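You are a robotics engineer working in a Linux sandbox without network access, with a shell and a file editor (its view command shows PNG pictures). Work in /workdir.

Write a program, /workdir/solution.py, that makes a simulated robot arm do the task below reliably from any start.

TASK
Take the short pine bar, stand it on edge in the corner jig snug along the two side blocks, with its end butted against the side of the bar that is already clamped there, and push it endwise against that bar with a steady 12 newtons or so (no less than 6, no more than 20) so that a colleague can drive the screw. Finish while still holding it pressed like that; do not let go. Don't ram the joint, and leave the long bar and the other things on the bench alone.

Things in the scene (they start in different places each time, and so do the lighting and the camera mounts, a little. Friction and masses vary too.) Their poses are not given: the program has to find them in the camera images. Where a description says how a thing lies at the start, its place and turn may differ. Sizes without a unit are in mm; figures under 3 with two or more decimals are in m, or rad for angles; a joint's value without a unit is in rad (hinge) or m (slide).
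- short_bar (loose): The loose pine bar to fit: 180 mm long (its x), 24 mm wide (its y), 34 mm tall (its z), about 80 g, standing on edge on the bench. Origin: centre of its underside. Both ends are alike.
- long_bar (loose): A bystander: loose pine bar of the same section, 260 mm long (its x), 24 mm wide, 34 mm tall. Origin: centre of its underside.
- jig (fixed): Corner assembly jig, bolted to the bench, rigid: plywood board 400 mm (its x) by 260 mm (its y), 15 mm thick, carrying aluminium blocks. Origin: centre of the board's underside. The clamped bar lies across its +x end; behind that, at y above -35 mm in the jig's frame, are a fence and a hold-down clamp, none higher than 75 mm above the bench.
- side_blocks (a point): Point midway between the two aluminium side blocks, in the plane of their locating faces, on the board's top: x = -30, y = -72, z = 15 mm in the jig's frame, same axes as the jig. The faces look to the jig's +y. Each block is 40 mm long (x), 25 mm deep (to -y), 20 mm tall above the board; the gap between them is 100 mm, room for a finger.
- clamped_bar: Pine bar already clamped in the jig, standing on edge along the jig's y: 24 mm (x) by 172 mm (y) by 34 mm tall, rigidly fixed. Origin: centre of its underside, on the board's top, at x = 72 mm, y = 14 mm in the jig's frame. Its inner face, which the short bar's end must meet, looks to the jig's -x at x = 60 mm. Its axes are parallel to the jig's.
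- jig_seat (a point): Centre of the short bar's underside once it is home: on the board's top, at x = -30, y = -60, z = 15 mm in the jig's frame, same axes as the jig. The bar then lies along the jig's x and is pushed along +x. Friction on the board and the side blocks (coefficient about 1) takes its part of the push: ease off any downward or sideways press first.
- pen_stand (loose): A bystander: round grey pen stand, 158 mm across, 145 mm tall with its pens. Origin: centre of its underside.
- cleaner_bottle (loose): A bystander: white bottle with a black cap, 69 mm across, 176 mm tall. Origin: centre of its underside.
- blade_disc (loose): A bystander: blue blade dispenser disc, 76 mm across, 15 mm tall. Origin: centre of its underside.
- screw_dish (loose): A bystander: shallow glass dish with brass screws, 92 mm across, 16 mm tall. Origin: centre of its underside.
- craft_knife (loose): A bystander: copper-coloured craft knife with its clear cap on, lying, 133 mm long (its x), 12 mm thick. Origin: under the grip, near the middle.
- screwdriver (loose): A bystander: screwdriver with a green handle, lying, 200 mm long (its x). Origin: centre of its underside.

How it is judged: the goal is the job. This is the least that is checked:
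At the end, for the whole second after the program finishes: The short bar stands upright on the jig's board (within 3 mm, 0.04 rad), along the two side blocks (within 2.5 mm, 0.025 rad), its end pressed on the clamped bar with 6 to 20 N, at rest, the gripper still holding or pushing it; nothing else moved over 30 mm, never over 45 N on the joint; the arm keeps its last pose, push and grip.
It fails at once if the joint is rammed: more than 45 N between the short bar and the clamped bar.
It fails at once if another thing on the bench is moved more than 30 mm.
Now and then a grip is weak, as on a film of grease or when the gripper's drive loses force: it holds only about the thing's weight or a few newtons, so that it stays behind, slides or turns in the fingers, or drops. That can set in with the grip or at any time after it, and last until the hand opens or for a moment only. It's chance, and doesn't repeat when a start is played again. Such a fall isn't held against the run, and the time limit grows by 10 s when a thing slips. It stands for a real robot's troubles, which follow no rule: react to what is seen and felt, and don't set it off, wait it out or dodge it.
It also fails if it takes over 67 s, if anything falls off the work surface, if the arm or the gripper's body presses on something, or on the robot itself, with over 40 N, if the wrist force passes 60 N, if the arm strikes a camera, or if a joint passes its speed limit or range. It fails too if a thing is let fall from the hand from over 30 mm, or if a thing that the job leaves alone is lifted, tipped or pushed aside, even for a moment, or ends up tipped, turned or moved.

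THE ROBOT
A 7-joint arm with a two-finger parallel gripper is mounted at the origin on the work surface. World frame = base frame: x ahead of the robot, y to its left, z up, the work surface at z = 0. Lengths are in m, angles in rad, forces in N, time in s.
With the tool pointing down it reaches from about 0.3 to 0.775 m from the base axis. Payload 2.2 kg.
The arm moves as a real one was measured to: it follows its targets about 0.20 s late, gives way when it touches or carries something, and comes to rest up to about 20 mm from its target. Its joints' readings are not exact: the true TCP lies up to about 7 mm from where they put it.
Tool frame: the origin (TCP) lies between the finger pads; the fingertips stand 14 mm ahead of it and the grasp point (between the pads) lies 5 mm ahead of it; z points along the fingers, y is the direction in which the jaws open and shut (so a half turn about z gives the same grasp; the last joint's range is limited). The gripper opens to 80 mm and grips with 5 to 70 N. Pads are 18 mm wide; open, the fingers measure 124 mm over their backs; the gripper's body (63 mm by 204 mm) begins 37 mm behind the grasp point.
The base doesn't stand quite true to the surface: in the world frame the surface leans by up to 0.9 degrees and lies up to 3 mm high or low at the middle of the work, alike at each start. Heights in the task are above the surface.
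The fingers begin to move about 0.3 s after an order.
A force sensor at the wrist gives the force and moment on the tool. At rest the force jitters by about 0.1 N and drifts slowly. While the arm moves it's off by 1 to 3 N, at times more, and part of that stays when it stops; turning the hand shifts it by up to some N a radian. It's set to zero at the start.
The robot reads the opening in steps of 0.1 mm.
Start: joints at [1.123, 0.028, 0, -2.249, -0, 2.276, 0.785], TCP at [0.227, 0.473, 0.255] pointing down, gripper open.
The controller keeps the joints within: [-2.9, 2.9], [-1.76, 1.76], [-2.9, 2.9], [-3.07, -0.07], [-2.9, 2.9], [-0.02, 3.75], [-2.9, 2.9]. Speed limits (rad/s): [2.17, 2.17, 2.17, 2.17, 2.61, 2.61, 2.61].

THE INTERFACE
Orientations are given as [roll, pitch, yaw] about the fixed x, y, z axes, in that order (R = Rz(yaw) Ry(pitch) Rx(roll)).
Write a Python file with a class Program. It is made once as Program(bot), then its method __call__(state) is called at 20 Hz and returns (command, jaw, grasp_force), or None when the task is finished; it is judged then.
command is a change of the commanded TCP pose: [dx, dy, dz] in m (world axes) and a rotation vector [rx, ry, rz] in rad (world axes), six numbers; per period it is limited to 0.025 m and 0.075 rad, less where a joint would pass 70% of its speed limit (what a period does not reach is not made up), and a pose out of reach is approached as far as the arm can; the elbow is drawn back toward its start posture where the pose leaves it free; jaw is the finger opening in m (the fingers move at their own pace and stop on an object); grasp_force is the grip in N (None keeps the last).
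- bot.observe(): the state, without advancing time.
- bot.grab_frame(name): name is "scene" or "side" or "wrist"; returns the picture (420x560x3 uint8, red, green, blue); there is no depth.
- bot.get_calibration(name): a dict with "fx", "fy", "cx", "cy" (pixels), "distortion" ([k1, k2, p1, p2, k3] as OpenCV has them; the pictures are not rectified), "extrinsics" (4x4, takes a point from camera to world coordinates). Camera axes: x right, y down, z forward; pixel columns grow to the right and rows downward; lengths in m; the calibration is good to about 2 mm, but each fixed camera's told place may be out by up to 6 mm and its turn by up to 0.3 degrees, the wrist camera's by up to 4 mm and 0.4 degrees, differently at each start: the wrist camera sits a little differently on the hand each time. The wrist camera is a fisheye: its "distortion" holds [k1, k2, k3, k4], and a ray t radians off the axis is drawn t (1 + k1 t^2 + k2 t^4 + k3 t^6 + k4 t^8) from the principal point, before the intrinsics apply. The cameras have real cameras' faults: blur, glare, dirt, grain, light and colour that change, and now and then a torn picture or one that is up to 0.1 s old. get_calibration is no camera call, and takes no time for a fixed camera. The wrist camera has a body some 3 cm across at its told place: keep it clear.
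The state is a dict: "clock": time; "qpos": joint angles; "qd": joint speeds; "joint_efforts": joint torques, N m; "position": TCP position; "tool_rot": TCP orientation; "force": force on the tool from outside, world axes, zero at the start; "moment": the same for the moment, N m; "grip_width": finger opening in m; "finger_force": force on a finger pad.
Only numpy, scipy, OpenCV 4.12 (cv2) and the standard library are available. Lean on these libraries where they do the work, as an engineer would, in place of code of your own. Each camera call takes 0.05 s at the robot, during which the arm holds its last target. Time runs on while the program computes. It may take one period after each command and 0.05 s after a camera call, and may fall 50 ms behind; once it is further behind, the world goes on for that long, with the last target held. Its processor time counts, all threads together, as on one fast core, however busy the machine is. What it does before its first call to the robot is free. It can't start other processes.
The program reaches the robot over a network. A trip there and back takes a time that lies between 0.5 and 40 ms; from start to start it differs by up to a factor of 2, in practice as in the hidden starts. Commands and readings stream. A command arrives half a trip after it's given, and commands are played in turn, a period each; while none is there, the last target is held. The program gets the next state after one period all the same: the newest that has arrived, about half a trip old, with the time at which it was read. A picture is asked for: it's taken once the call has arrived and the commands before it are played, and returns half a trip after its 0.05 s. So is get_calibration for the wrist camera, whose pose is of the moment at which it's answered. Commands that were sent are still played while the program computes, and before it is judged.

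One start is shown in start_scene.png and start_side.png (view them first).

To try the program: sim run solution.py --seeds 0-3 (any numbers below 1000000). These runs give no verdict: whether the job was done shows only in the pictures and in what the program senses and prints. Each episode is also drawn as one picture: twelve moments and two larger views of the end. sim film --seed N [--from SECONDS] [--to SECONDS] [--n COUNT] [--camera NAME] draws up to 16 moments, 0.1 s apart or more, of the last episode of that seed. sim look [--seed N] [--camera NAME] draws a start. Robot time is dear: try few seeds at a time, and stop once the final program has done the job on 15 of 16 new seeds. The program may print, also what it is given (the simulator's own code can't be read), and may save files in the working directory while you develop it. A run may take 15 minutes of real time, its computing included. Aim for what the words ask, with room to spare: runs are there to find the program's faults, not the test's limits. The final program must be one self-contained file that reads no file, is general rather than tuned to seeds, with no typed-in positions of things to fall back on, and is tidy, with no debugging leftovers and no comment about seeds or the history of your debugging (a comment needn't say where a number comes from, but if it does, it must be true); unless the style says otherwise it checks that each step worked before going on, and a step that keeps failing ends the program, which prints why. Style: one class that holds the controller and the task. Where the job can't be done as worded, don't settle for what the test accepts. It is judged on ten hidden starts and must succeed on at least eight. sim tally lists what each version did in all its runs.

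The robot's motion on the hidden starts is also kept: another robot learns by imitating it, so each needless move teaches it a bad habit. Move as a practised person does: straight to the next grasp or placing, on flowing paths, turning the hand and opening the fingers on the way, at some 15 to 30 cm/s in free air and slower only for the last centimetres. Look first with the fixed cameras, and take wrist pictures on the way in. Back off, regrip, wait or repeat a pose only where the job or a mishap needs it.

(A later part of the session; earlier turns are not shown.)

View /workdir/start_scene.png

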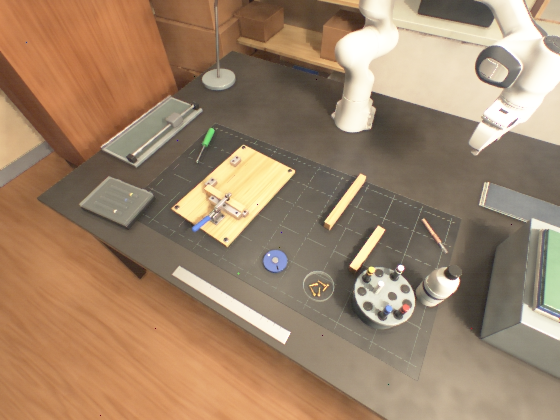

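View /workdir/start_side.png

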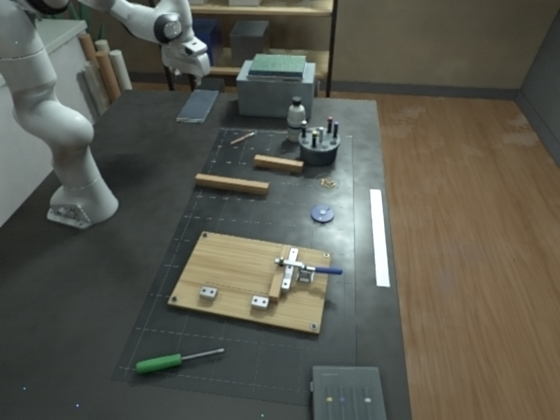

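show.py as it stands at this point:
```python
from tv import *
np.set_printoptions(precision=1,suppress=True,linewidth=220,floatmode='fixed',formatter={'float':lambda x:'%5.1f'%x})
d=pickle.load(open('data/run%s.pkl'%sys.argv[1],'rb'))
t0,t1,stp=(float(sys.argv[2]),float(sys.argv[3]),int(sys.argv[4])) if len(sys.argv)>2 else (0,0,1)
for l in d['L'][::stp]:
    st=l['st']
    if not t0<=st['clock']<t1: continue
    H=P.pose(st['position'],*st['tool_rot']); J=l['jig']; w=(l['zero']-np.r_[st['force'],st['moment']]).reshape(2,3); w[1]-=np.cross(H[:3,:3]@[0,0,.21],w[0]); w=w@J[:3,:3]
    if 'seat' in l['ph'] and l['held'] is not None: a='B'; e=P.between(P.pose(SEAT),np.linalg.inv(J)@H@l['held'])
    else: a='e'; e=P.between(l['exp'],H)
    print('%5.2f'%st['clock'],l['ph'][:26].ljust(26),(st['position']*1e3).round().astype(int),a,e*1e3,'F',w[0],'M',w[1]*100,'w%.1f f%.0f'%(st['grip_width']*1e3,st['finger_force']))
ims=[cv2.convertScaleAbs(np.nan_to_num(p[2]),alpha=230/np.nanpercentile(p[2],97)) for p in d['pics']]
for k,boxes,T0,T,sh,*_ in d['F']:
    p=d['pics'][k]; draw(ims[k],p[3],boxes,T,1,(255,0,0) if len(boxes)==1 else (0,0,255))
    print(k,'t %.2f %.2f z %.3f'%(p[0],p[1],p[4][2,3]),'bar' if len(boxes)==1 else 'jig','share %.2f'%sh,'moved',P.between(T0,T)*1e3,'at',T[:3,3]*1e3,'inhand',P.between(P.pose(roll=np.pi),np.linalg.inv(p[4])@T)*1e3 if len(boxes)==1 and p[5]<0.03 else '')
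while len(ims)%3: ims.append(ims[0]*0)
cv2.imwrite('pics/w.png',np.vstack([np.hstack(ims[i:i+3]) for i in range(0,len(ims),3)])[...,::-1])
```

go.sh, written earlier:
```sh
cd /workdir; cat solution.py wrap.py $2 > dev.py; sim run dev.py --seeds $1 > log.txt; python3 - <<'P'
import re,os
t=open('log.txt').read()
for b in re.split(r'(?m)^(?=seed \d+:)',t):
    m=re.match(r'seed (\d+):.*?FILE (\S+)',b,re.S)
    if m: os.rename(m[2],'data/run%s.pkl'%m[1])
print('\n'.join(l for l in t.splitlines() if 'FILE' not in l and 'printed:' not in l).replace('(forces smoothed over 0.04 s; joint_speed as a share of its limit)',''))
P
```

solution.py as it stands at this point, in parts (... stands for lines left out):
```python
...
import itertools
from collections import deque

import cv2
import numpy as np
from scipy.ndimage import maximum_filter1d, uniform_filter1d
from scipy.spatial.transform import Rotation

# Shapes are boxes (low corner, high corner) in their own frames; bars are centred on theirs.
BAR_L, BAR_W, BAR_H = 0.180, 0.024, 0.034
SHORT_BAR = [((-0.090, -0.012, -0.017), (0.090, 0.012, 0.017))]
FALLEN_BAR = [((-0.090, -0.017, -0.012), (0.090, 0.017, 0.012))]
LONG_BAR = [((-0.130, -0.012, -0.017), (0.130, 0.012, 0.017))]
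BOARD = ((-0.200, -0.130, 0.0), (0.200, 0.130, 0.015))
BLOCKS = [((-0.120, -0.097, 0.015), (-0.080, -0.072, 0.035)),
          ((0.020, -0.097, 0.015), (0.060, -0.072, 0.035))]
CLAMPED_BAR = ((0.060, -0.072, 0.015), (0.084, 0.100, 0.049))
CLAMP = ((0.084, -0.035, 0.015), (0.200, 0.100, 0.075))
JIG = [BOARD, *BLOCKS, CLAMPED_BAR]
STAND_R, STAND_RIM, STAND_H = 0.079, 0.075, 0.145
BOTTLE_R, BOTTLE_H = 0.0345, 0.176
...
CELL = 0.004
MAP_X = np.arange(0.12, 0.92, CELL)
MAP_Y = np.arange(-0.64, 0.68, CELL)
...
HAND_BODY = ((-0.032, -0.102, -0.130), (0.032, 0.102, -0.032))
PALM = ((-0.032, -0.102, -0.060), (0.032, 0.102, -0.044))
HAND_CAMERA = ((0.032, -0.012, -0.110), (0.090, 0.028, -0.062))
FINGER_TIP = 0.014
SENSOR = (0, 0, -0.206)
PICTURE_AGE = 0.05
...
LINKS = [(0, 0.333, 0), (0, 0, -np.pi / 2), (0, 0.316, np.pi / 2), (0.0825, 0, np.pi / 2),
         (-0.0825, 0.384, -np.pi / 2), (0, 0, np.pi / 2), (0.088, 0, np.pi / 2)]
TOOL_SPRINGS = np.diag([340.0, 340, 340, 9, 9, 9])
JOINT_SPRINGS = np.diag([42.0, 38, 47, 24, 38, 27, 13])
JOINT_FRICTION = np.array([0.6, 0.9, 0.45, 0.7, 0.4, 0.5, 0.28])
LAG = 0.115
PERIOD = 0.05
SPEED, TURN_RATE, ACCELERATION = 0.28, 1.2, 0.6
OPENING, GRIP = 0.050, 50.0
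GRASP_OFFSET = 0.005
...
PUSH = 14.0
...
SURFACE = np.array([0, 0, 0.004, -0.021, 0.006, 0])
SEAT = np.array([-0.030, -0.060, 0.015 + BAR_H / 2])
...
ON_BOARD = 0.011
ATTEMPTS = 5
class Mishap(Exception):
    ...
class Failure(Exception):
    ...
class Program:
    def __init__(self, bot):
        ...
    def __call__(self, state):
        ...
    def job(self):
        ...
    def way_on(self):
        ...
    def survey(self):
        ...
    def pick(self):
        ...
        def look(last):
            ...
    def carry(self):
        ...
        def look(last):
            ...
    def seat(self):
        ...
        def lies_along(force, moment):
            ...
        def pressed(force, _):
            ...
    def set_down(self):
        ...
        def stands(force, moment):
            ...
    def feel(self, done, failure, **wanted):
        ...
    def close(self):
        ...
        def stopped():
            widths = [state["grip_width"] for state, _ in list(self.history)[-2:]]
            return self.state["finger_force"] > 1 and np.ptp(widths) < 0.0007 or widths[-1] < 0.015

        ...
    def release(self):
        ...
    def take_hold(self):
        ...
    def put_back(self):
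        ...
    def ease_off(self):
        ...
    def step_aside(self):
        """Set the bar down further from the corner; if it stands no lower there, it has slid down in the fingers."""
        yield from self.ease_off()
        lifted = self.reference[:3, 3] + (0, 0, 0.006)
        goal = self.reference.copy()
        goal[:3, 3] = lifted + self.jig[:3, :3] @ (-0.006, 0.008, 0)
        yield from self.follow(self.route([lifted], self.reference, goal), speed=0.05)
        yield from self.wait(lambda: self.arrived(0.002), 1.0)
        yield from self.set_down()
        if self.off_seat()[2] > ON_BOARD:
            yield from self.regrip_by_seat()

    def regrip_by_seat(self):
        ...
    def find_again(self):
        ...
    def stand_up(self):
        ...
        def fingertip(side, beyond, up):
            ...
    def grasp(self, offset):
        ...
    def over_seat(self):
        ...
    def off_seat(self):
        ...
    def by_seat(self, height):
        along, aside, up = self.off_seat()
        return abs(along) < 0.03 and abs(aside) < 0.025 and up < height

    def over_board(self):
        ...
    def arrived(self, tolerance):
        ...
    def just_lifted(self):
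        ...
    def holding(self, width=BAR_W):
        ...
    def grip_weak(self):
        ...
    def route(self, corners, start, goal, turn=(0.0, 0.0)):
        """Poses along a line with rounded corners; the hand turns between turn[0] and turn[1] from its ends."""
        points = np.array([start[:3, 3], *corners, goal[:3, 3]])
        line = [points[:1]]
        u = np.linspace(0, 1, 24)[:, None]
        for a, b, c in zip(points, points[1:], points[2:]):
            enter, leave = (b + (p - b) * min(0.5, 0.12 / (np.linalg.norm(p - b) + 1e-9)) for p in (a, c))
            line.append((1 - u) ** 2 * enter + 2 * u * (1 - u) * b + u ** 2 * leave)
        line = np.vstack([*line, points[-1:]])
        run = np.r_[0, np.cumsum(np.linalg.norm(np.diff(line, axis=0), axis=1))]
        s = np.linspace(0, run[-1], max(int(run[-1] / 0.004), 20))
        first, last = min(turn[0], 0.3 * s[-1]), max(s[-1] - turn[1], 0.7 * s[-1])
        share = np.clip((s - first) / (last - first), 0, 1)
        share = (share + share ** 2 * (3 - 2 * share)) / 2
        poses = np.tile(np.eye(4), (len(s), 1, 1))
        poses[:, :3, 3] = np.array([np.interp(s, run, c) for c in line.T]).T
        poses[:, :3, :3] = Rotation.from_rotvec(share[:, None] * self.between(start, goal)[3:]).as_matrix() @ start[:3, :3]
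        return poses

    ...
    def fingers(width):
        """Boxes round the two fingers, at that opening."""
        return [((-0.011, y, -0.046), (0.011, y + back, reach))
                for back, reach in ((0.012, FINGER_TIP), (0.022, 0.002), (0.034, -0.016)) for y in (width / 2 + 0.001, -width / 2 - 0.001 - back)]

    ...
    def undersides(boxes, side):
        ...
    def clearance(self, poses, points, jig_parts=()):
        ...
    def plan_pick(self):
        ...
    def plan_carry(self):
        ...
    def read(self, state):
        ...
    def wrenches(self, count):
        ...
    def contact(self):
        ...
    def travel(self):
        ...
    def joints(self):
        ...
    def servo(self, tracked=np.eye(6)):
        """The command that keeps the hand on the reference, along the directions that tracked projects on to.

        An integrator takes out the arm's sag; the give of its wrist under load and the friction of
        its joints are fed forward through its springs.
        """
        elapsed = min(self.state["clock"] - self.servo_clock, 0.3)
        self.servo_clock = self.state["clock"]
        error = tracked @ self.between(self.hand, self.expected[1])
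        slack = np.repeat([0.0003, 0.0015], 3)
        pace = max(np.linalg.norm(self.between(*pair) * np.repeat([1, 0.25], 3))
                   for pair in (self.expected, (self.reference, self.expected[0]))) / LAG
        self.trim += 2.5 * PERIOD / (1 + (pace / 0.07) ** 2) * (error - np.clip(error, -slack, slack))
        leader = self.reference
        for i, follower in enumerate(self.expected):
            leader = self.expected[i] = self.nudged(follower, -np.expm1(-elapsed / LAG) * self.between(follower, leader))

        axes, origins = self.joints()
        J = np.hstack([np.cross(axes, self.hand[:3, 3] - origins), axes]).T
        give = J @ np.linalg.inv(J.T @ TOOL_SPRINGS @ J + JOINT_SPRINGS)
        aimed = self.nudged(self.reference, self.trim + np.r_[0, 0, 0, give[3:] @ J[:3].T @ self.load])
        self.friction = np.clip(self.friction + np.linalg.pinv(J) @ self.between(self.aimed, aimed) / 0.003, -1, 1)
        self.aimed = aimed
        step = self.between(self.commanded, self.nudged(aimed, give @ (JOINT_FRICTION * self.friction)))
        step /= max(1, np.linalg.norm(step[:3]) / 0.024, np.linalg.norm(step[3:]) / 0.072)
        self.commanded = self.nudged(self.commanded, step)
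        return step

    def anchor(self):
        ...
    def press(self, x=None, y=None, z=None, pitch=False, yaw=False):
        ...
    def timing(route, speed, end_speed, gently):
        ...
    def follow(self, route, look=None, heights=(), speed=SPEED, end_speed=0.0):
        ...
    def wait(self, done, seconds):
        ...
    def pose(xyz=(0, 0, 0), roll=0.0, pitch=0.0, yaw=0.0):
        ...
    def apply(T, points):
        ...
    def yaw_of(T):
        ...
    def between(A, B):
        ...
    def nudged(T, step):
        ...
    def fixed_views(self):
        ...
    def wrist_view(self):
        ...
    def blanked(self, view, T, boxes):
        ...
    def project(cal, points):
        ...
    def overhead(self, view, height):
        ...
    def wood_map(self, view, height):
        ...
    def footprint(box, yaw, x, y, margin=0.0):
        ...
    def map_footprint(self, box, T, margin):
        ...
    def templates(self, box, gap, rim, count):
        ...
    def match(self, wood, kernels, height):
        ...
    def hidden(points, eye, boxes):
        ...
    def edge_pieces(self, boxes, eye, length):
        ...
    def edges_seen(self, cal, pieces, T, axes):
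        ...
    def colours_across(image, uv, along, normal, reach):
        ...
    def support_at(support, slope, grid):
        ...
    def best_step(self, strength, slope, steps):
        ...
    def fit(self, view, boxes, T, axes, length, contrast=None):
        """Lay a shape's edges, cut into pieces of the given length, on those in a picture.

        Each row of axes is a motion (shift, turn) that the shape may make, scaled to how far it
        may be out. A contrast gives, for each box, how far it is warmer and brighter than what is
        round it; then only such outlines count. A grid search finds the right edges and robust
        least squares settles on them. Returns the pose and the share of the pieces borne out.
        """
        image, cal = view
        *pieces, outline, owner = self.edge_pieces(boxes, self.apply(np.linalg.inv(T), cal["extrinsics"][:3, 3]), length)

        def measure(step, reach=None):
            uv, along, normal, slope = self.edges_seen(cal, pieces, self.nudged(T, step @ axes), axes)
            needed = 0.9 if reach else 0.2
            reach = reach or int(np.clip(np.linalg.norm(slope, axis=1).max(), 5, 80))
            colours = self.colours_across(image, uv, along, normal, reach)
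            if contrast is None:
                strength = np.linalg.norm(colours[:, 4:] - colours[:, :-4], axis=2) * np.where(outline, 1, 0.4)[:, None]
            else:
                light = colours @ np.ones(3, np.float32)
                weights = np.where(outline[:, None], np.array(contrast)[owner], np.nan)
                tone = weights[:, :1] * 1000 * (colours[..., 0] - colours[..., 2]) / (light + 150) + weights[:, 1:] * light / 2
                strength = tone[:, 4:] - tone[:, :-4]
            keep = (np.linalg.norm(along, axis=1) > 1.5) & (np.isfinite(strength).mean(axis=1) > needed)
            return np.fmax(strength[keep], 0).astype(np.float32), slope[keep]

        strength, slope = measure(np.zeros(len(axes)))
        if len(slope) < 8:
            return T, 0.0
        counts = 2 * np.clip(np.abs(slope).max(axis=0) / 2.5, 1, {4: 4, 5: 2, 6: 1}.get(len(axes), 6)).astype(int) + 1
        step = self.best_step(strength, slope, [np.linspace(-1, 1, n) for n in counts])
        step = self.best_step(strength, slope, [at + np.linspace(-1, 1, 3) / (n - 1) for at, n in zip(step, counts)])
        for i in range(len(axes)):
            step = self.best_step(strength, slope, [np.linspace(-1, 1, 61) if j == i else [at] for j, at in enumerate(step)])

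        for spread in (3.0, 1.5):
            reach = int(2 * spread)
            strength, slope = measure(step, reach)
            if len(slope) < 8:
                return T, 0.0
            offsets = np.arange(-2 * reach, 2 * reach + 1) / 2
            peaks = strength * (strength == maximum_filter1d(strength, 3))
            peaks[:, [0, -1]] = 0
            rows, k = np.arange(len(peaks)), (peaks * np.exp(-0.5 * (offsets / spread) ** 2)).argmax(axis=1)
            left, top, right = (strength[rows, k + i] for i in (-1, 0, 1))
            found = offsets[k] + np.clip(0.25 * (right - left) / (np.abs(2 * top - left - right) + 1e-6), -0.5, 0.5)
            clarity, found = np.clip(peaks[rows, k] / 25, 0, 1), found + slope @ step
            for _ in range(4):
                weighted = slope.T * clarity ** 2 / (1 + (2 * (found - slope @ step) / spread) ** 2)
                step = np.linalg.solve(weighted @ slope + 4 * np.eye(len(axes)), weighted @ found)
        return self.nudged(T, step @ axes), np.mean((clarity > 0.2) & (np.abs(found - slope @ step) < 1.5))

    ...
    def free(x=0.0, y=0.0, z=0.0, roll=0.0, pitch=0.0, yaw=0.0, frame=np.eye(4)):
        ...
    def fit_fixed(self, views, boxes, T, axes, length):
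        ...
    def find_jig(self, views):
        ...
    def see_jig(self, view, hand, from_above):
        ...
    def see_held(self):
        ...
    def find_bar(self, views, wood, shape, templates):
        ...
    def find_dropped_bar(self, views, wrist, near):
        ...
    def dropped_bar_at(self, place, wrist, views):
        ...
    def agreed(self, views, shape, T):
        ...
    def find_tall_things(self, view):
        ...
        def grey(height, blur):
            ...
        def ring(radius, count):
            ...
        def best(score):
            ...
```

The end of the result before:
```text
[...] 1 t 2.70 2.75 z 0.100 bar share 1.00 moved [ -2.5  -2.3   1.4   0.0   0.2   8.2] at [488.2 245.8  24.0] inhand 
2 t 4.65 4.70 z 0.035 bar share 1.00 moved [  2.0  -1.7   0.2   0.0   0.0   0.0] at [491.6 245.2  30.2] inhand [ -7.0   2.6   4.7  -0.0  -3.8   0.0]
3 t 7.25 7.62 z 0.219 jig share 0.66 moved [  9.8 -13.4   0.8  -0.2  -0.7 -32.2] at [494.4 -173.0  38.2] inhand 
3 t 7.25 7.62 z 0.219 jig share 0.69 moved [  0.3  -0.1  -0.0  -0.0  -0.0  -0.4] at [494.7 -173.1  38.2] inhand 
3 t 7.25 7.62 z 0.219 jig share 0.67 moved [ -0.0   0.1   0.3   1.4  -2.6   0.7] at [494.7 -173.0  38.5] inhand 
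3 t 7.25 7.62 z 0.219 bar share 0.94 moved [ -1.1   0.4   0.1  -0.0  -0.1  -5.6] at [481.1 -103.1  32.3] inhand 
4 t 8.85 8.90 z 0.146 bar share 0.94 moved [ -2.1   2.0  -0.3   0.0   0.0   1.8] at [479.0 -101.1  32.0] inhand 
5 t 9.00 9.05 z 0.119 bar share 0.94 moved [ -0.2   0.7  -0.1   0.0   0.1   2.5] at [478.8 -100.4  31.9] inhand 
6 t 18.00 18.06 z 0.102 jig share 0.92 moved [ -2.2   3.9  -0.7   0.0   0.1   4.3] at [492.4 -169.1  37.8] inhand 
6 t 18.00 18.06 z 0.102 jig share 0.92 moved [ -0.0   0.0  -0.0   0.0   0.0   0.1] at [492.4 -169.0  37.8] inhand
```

```bash
cd /workdir && python3 show.py 18 16 25 5 | grep -v ' t '
```

View /workdir/pics/w.png

```text
16.23 pick:167/close:256/wait:58 [ 443 -317   42] e [ -1.3   0.2  -1.4   2.2   4.5  -2.8] F [  0.5   1.0   1.1] M [  7.8   6.5   0.4] w50.0 f0
16.48 pick:167/close:256/wait:58 [ 444 -318   39] e [  0.0  -0.1  -1.5   1.7   3.5  -1.8] F [  0.5   1.4   1.3] M [  2.1   7.3  -1.0] w50.0 f0
16.73 pick:167/close:256/wait:58 [ 445 -318   39] e [  0.7  -0.1  -0.5   1.2   2.1  -1.2] F [  0.3   1.5   1.2] M [ -3.7   1.9  -0.7] w34.3 f0
16.98 pick:169/stand_up:342/rele [ 445 -318   39] e [  1.0  -0.3  -0.3   0.4   0.9  -1.2] F [  0.8   1.4   1.4] M [  0.9  11.6  -1.5] w33.7 f50
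17.23 pick:169/stand_up:344/foll [ 446 -318   40] e [  1.5  -0.6  -0.5  -1.3  -1.6  -1.1] F [  0.3   1.1   0.5] M [  6.8   1.6   0.3] w44.6 f0
17.48 pick:169/stand_up:344/foll [ 447 -319   43] e [  2.5  -1.4  -4.6  -3.7  -5.2  -1.2] F [  0.2   1.4   1.5] M [ -0.1  -0.0  -0.7] w49.9 f0
17.73 pick:169/stand_up:344/foll [ 447 -320   55] e [  4.3  -0.4  -2.9  -3.9  -6.6  -2.2] F [  0.6   1.0   1.2] M [  6.7   8.3  -0.7] w50.0 f0
17.98 pick:169/stand_up:344/foll [ 442 -327   65] e [  3.3   0.1   3.6  -3.8  -7.2  -8.6] F [ -0.1   1.7   0.0] M [ -6.9  -5.1   0.1] w50.0 f0
18.23 pick:169/stand_up:345/wait [ 433 -336   63] e [ -2.2  -3.7   1.8  -1.5  -3.6 -10.1] F [  0.8   2.2  -0.0] M [ -9.7  10.7  -1.1] w50.0 f0
18.48 pick:169/stand_up:345/wait [ 433 -335   61] e [ -1.6  -1.0  -0.0   1.0  -1.0  -4.1] F [  0.0   1.2   0.8] M [  4.3  -5.2   0.9] w50.0 f0
18.73 pick:169/stand_up:345/wait [ 434 -333   61] e [  0.0   1.2  -0.2   1.4  -0.9   2.5] F [  0.4   1.6   0.9] M [ -3.5   4.3  -0.5] w50.0 f0
18.98 pick:169/stand_up:350      [ 434 -332   61] e [ -0.1   1.4  -0.6   1.8  -0.3   2.9] F [ -0.0  -0.5  -0.1] M [ 10.5  -0.8   0.0] w50.0 f0
19.23 pick:169/stand_up:356/foll [ 433 -332   58] e [ -0.0  -0.4   0.1  -0.2  -0.2   0.0] F [  1.3  -0.6  -3.3] M [ -5.3  -1.1  -2.8] w50.0 f2
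19.48 pick:169/stand_up:356/foll [ 434 -332   58] e [ -1.3  -3.3   0.2  -0.2  -0.4   0.6] F [  0.6   0.7  -2.5] M [ -4.7  -5.8  -3.0] w50.0 f1
19.73 pick:169/stand_up:356/foll [ 437 -328   58] e [ -0.1  -5.3   1.2  -3.9  -4.7   3.3] F [  1.0   1.7  -5.8] M [-10.3  -8.5  -3.6] w50.0 f3
19.98 pick:169/stand_up:356/foll [ 441 -322   58] e [  1.6  -5.9   4.0  -6.5  -6.7   4.5] F [  2.8   2.0  -9.7] M [-18.4   6.4  -5.5] w49.9 f5
20.23 pick:169/stand_up:356/foll [ 444 -311   58] e [  2.6  -2.3   6.0  -4.0  -4.2   5.8] F [  1.5  -1.6 -10.3] M [-37.6  -2.9  -3.5] w50.0 f5
20.48 pick:169/stand_up:356/foll [ 444 -297   45] e [  0.0   5.6  -5.1   2.8   4.8   4.9] F [  0.3  -1.4   0.5] M [  5.7  10.2  -0.3] w50.0 f1
20.73 pick:169/stand_up:356/foll [ 443 -293   41] e [ -3.0   2.1  -9.4   4.6   7.0   1.4] F [ -0.0  -0.2   0.3] M [  7.8  -0.5   0.3] w50.0 f0
20.98 pick:169/stand_up:358/foll [ 447 -291   45] e [ -0.3  -0.0  -4.8   0.9   0.7   1.1] F [  1.1   0.1   0.5] M [ -3.3  23.6   0.2] w50.0 f0
21.23 pick:169/stand_up:358/foll [ 449 -289   46] e [ -1.0   0.2   1.6  -0.9  -2.3   1.3] F [  0.4   0.1  -0.2] M [ -1.8   7.6  -0.7] w50.0 f0
21.48 pick:169/stand_up:359/clos [ 450 -289   42] e [ -1.5   0.4   0.8   0.9   0.9   0.7] F [  0.1   0.2   0.0] M [ -5.2   2.7   0.5] w50.0 f0
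21.73 pick:169/stand_up:359/clos [ 451 -289   41] e [ -0.9   0.1  -0.1   1.2   1.7   0.7] F [  0.3  -0.2  -0.0] M [  3.3   5.4   0.1] w39.2 f0
21.98 carry:186                  [ 452 -289   41] e [ -0.3   0.1  -0.6   0.7   0.9   0.9] F [  0.1  -0.0  -0.0] M [  0.2  -2.4  -0.6] w23.7 f50
22.23 carry:186                  [ 453 -290   43] e [  0.2  -0.2 -12.3   0.2   0.2   0.9] F [ -0.1   0.7   0.8] M [-12.1  -0.4  -0.3] w23.7 f50
22.48 carry:186                  [ 456 -292   73] e [  4.7   0.9 -18.9   1.3   2.8  -2.1] F [ -0.6  -0.6  -1.7] M [ 12.6 -11.6   0.6] w23.7 f50
22.73 carry:186                  [ 455 -304  119] e [  8.5   8.6   2.6  -2.6  -1.9  -4.3] F [  0.3  -0.7   0.1] M [  9.0   6.8  -0.8] w23.7 f50
22.98 carry:186                  [ 439 -336  125] e [ -0.7   2.4  11.9  -6.0   1.6  -6.6] F [  0.8   0.3  -0.7] M [  6.1  13.5  -0.5] w23.7 f50
23.23 carry:186                  [ 430 -354  102] e [ -6.8  -2.5  12.8  -3.5   8.8  -5.1] F [  0.7   1.1   1.2] M [-22.5  14.6  -0.3] w23.7 f50
23.52 carry:186                  [ 431 -354   73] e [ -4.9  -1.1   0.6  -1.7  11.5  -2.6] F [  0.9  -0.1  -1.1] M [  2.7  20.6  -2.4] w23.7 f50
23.77 carry:186                  [ 434 -354   62] e [ -1.8  -0.3   2.2  -2.4   6.3  -1.1] F [ -0.6   0.2  -3.1] M [  0.9 -47.4  -3.8] w23.7 f50
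24.02 step_aside:291/ease_off:28 [ 436 -354   62] e [ -0.4  -0.8   7.9  -3.2   4.6  -0.6] F [  0.4   0.2  -3.2] M [  0.5 -41.1  -1.8] w23.7 f50
24.27 step_aside:291/ease_off:28 [ 436 -354   62] e [ -0.2  -0.6   9.2  -3.0   4.2   0.9] F [  0.4   0.1  -2.7] M [  5.0 -36.5  -1.1] w23.7 f50
24.52 step_aside:295/follow:577  [ 437 -354   62] e [  0.3   0.2  -1.0   0.4  -0.8   0.1] F [  0.4  -0.0  -0.7] M [  6.3 -11.0  -1.9] w23.7 f50
24.77 step_aside:295/follow:577  [ 438 -352   64] e [  2.9  -3.2  -2.5   0.3  -3.5   1.5] F [ -0.6  -0.0  -0.2] M [  2.1 -13.4  -0.4] w23.7 f50
```

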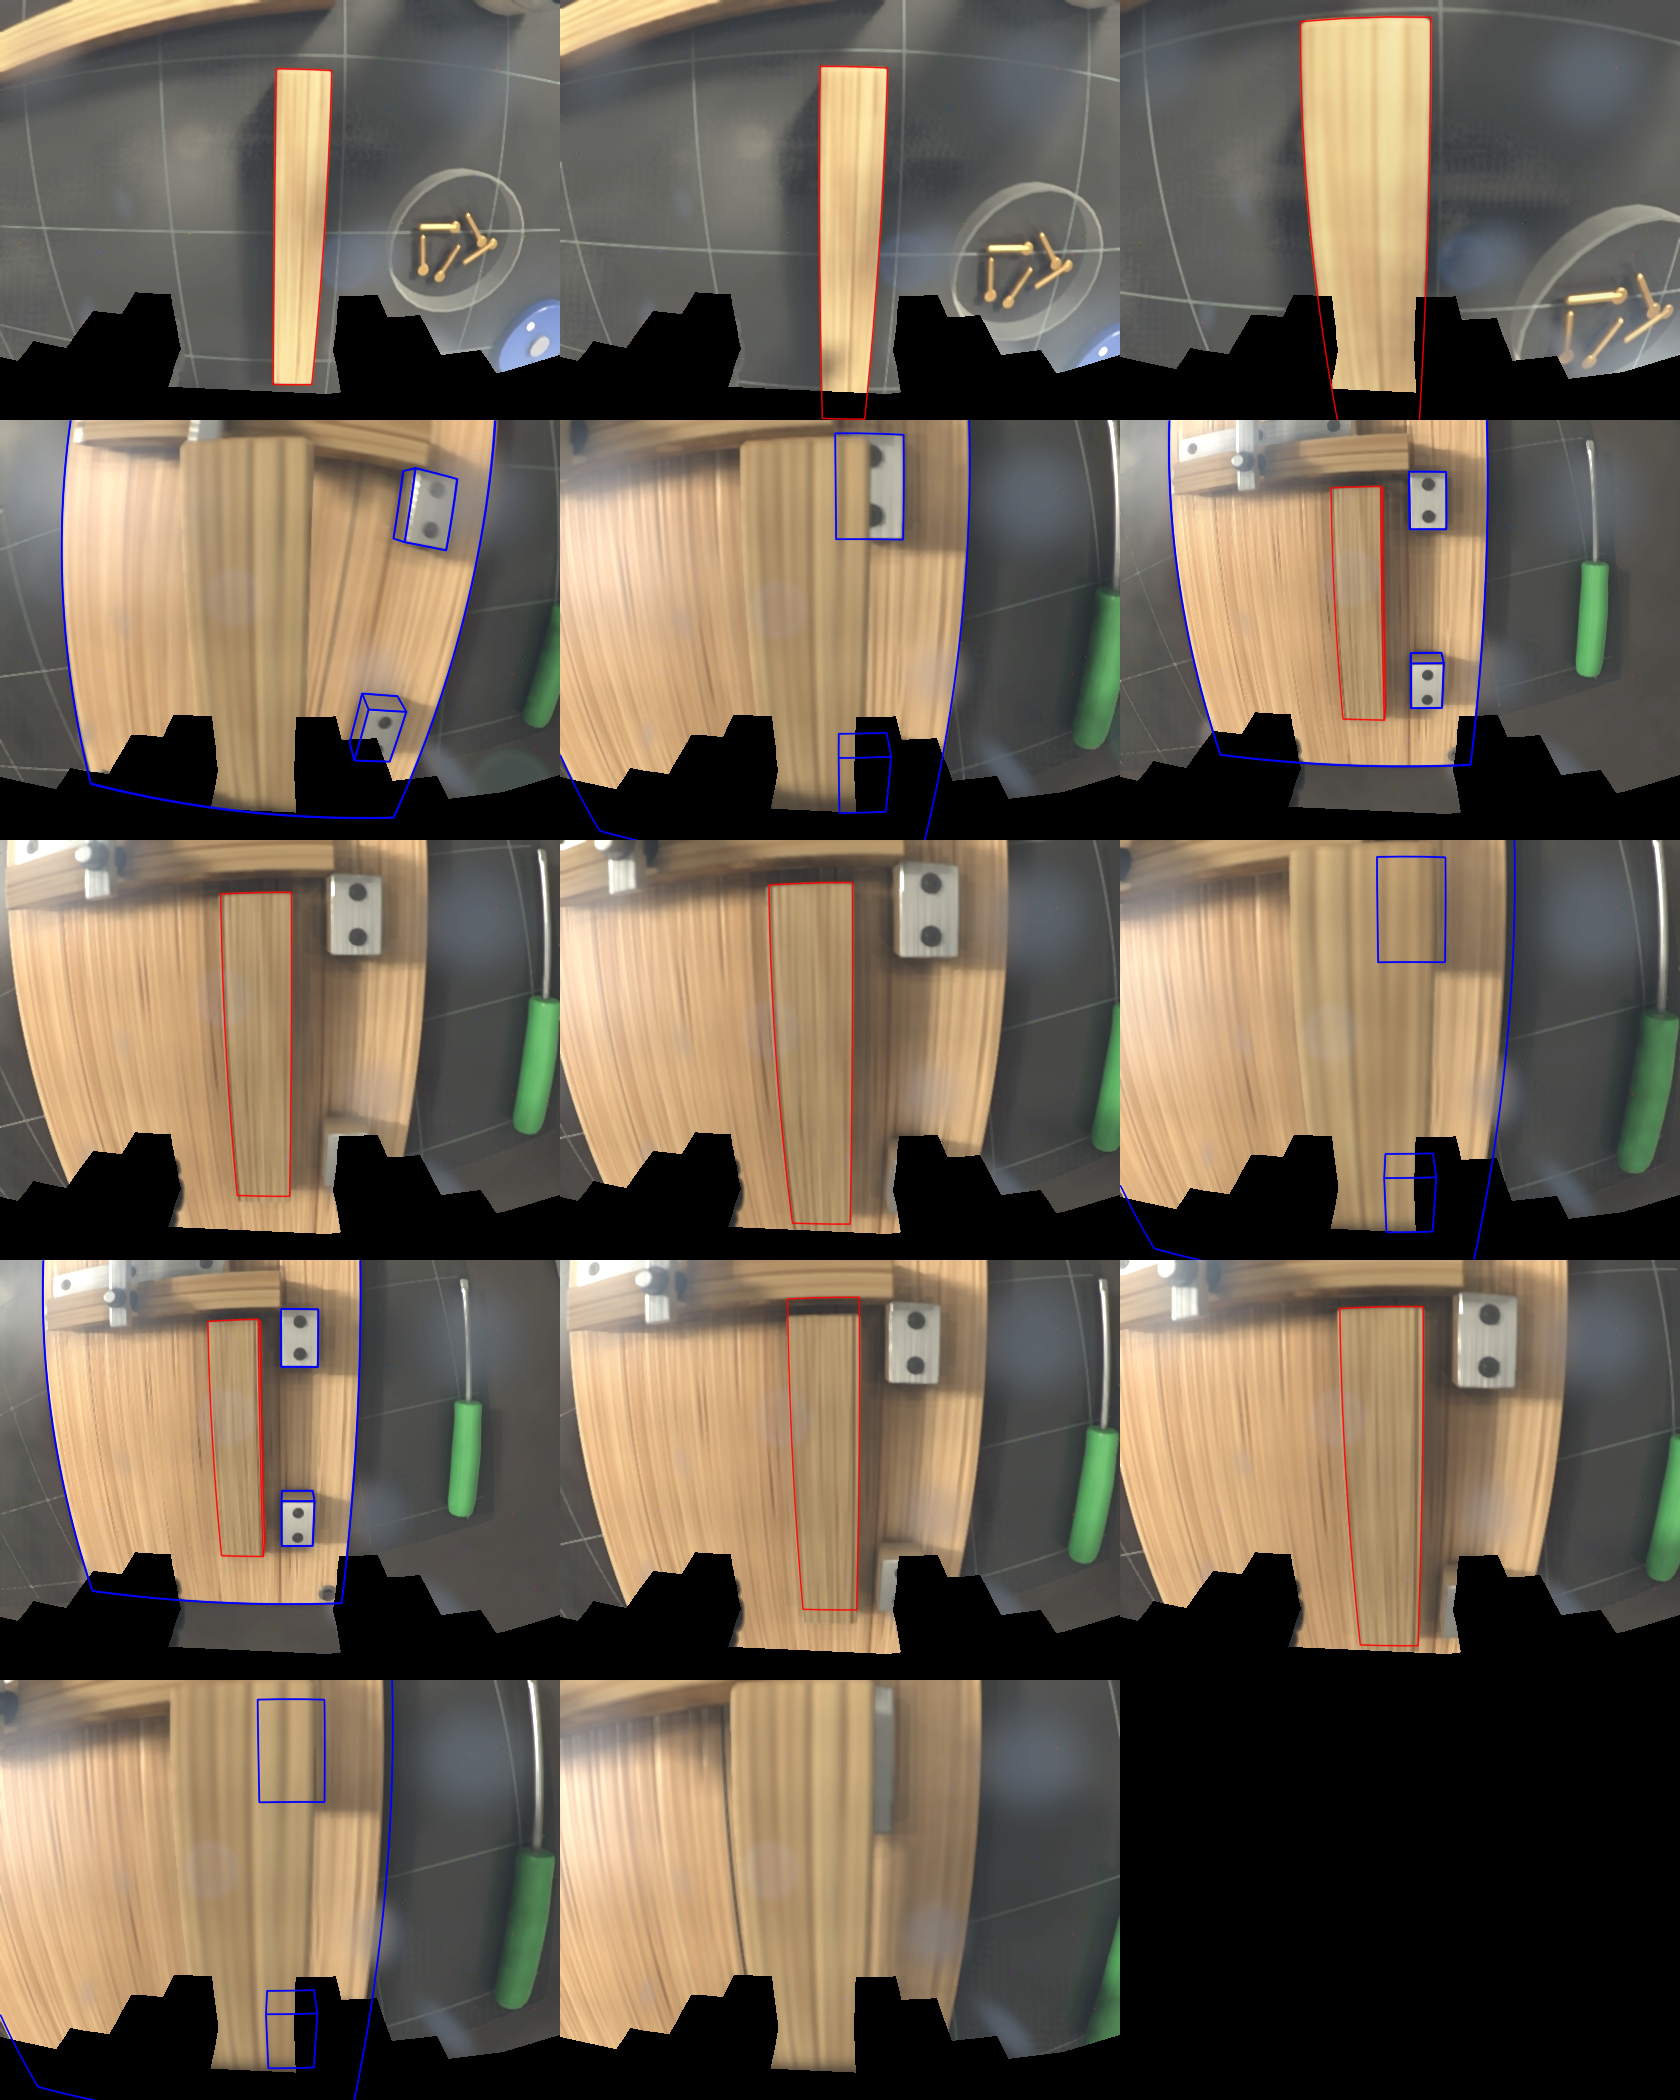

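```bash
cd /workdir && python3 - <<'P'
s=open('solution.py').read()
def rep(a,b):
    global s
    assert s.count(a)==1,(s.count(a),a)
    s=s.replace(a,b)
rep("goal[:3, 3] = lifted + self.jig[:3, :3] @ (-0.006, 0.008, 0)","goal[:3, 3] = lifted + self.jig[:3, :3] @ (-0.008, 0.013 - min(self.off_seat()[1], 0), 0)")
rep("abs(aside) < 0.025 and up","abs(aside) < 0.03 and up")
rep('''            return self.state["finger_force"] > 1 and np.ptp(widths) < 0.0007 or widths[-1] < 0.015
''','''            gripping = self.state["finger_force"] > 1 and np.ptp(widths) < 0.0007
            return widths[-1] < (OPENING - 0.005 if gripping else 0.015)
''')
rep("BAR_L, BAR_W, BAR_H = 0.180, 0.024, 0.034","BAR_W, BAR_H = 0.024, 0.034")
rep('''        return [((-0.011, y, -0.046), (0.011, y + back, reach))
                for back, reach in ((0.012, FINGER_TIP), (0.022, 0.002), (0.034, -0.016)) for y in (width / 2 + 0.001, -width / 2 - 0.001 - back)]
''','''        inner = width / 2 + 0.001
        return [((-0.011, y, -0.046), (0.011, y + back, reach))
                for back, reach in ((0.012, FINGER_TIP), (0.022, 0.002), (0.034, -0.016))
                for y in (inner, -inner - back)]
''')
rep('''        poses[:, :3, :3] = Rotation.from_rotvec(share[:, None] * self.between(start, goal)[3:]).as_matrix() @ start[:3, :3]
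''','''        turns = Rotation.from_rotvec(share[:, None] * self.between(start, goal)[3:])
        poses[:, :3, :3] = turns.as_matrix() @ start[:3, :3]
''')
rep('''        for i, follower in enumerate(self.expected):
            leader = self.expected[i] = self.nudged(follower, -np.expm1(-elapsed / LAG) * self.between(follower, leader))
''','''        gain = 1 - np.exp(-elapsed / LAG)
        for i, follower in enumerate(self.expected):
            leader = self.expected[i] = self.nudged(follower, gain * self.between(follower, leader))
''')
rep('''        *pieces, outline, owner = self.edge_pieces(boxes, self.apply(np.linalg.inv(T), cal["extrinsics"][:3, 3]), length)
''','''        eye = self.apply(np.linalg.inv(T), cal["extrinsics"][:3, 3])
        *pieces, outline, owner = self.edge_pieces(boxes, eye, length)
''')
rep('''                strength = np.linalg.norm(colours[:, 4:] - colours[:, :-4], axis=2) * np.where(outline, 1, 0.4)[:, None]
''','''                strength = np.linalg.norm(colours[:, 4:] - colours[:, :-4], axis=2)
                strength[~outline] *= 0.4
''')
rep('''                tone = weights[:, :1] * 1000 * (colours[..., 0] - colours[..., 2]) / (light + 150) + weights[:, 1:] * light / 2
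''','''                warmth = 1000 * (colours[..., 0] - colours[..., 2]) / (light + 150)
                tone = weights[:, :1] * warmth + weights[:, 1:] * light / 2
''')
rep('''        counts = 2 * np.clip(np.abs(slope).max(axis=0) / 2.5, 1, {4: 4, 5: 2, 6: 1}.get(len(axes), 6)).astype(int) + 1
''','''        most = {4: 4, 5: 2, 6: 1}.get(len(axes), 6)
        counts = 2 * np.clip(np.abs(slope).max(axis=0) / 2.5, 1, most).astype(int) + 1
''')
rep('''            step = self.best_step(strength, slope, [np.linspace(-1, 1, 61) if j == i else [at] for j, at in enumerate(step)])
''','''            line = [np.linspace(-1, 1, 61) if j == i else [at] for j, at in enumerate(step)]
            step = self.best_step(strength, slope, line)
''')
open('solution.py','w').write(s)
P
awk 'length>120{print FILENAME":"FNR": "length}' solution.py; python3 -m pyflakes solution.py 2>&1 | head
cat > inj_b.py <<'P'

Base2=Program
class Program(Base2):
    once=True
    def over_seat(s):
        T=Base2.over_seat(s)
        if s.jig_seen and s.once: T[:3,3]+=s.jig[:3,:3]@(0,-0.015,0)
        return T
    def seat(s):
        s.once=False
        yield from Base2.seat(s)
P
bash go.sh 18 inj_b.py; bash go.sh 20-22 drop2.py
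```

```text
solution.py:923: 123
seed 18: ran (16.22 s, 0.53 s of it while the program computed)
  peaks : {'wrist_N': 14.26, 'joint_speed': 0.32}
    At 8.6 s: the bar has come to stand too high.
    The bar is home, pressed with 13.1 N.
    end F,M [13.1 -1.7 -2. ] [ -7.5   9.9 -12.4] bar-seat [ 0.2  1.6  3.   1.5 -2.8 14.5]
seed 18 drawn, picture: /workdir/pics/film_49_18.png
1 run
seed 20: ran (23.28 s, 2.24 s of it while the program computed)
  peaks : {'wrist_N': 23.57, 'joint_speed': 0.41}
    drop 2 6.15
    At 6.6 s: the bar has slipped out of the hand.
    found [ 0.371 -0.158  0.037] standing 0.62
    At 11.1 s: the hand has run into something.
    found [ 0.411 -0.123  0.029] fallen 0.76
    The bar is home, pressed with 13.3 N.
    end F,M [13.4 -1.5 -1.5] [12.3 -8.3  0.8] bar-seat [ 2.3  0.9 -8.4  2.5 -0.  -2.9]
seed 21: ran (25.67 s, 1.12 s of it while the program computed)
  peaks : {'wrist_N': 13.86, 'joint_speed': 0.4}
    drop 2 6.6083
    At 7.0 s: the bar has slipped out of the hand.
    found [ 0.476 -0.216  0.032] fallen 0.7
    At 14.6 s: the fingertip has missed the fallen bar.
    found [ 0.467 -0.185  0.035] standing 0.81
    The bar is home, pressed with 13.6 N.
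    end F,M [13.5 -1.8 -2. ] [ 11.4 -13.2  -9.1] bar-seat [ 1.   1.3  4.6  1.8 13.9  1.2]
seed 22: ran (19.83 s, 0.9 s of it while the program computed)
  peaks : {'wrist_N': 13.56, 'joint_speed': 0.29}
    drop 2 6.8167
    At 7.3 s: the bar has slipped out of the hand.
    found [ 0.44  -0.242  0.035] standing 0.97
    At 14.2 s: the grip is weak.
    The bar is home, pressed with 13.2 N.
    end F,M [13.2 -1.3 -1.6] [13.4 23.7 -3.6] bar-seat [1.1 1.4 0.2 2.4 4.8 1.1]
seed 20 drawn, picture: /workdir/pics/film_52_20.png
seed 21 drawn, picture: /workdir/pics/film_52_21.png
seed 22 drawn, picture: /workdir/pics/film_52_22.png
3 run
```

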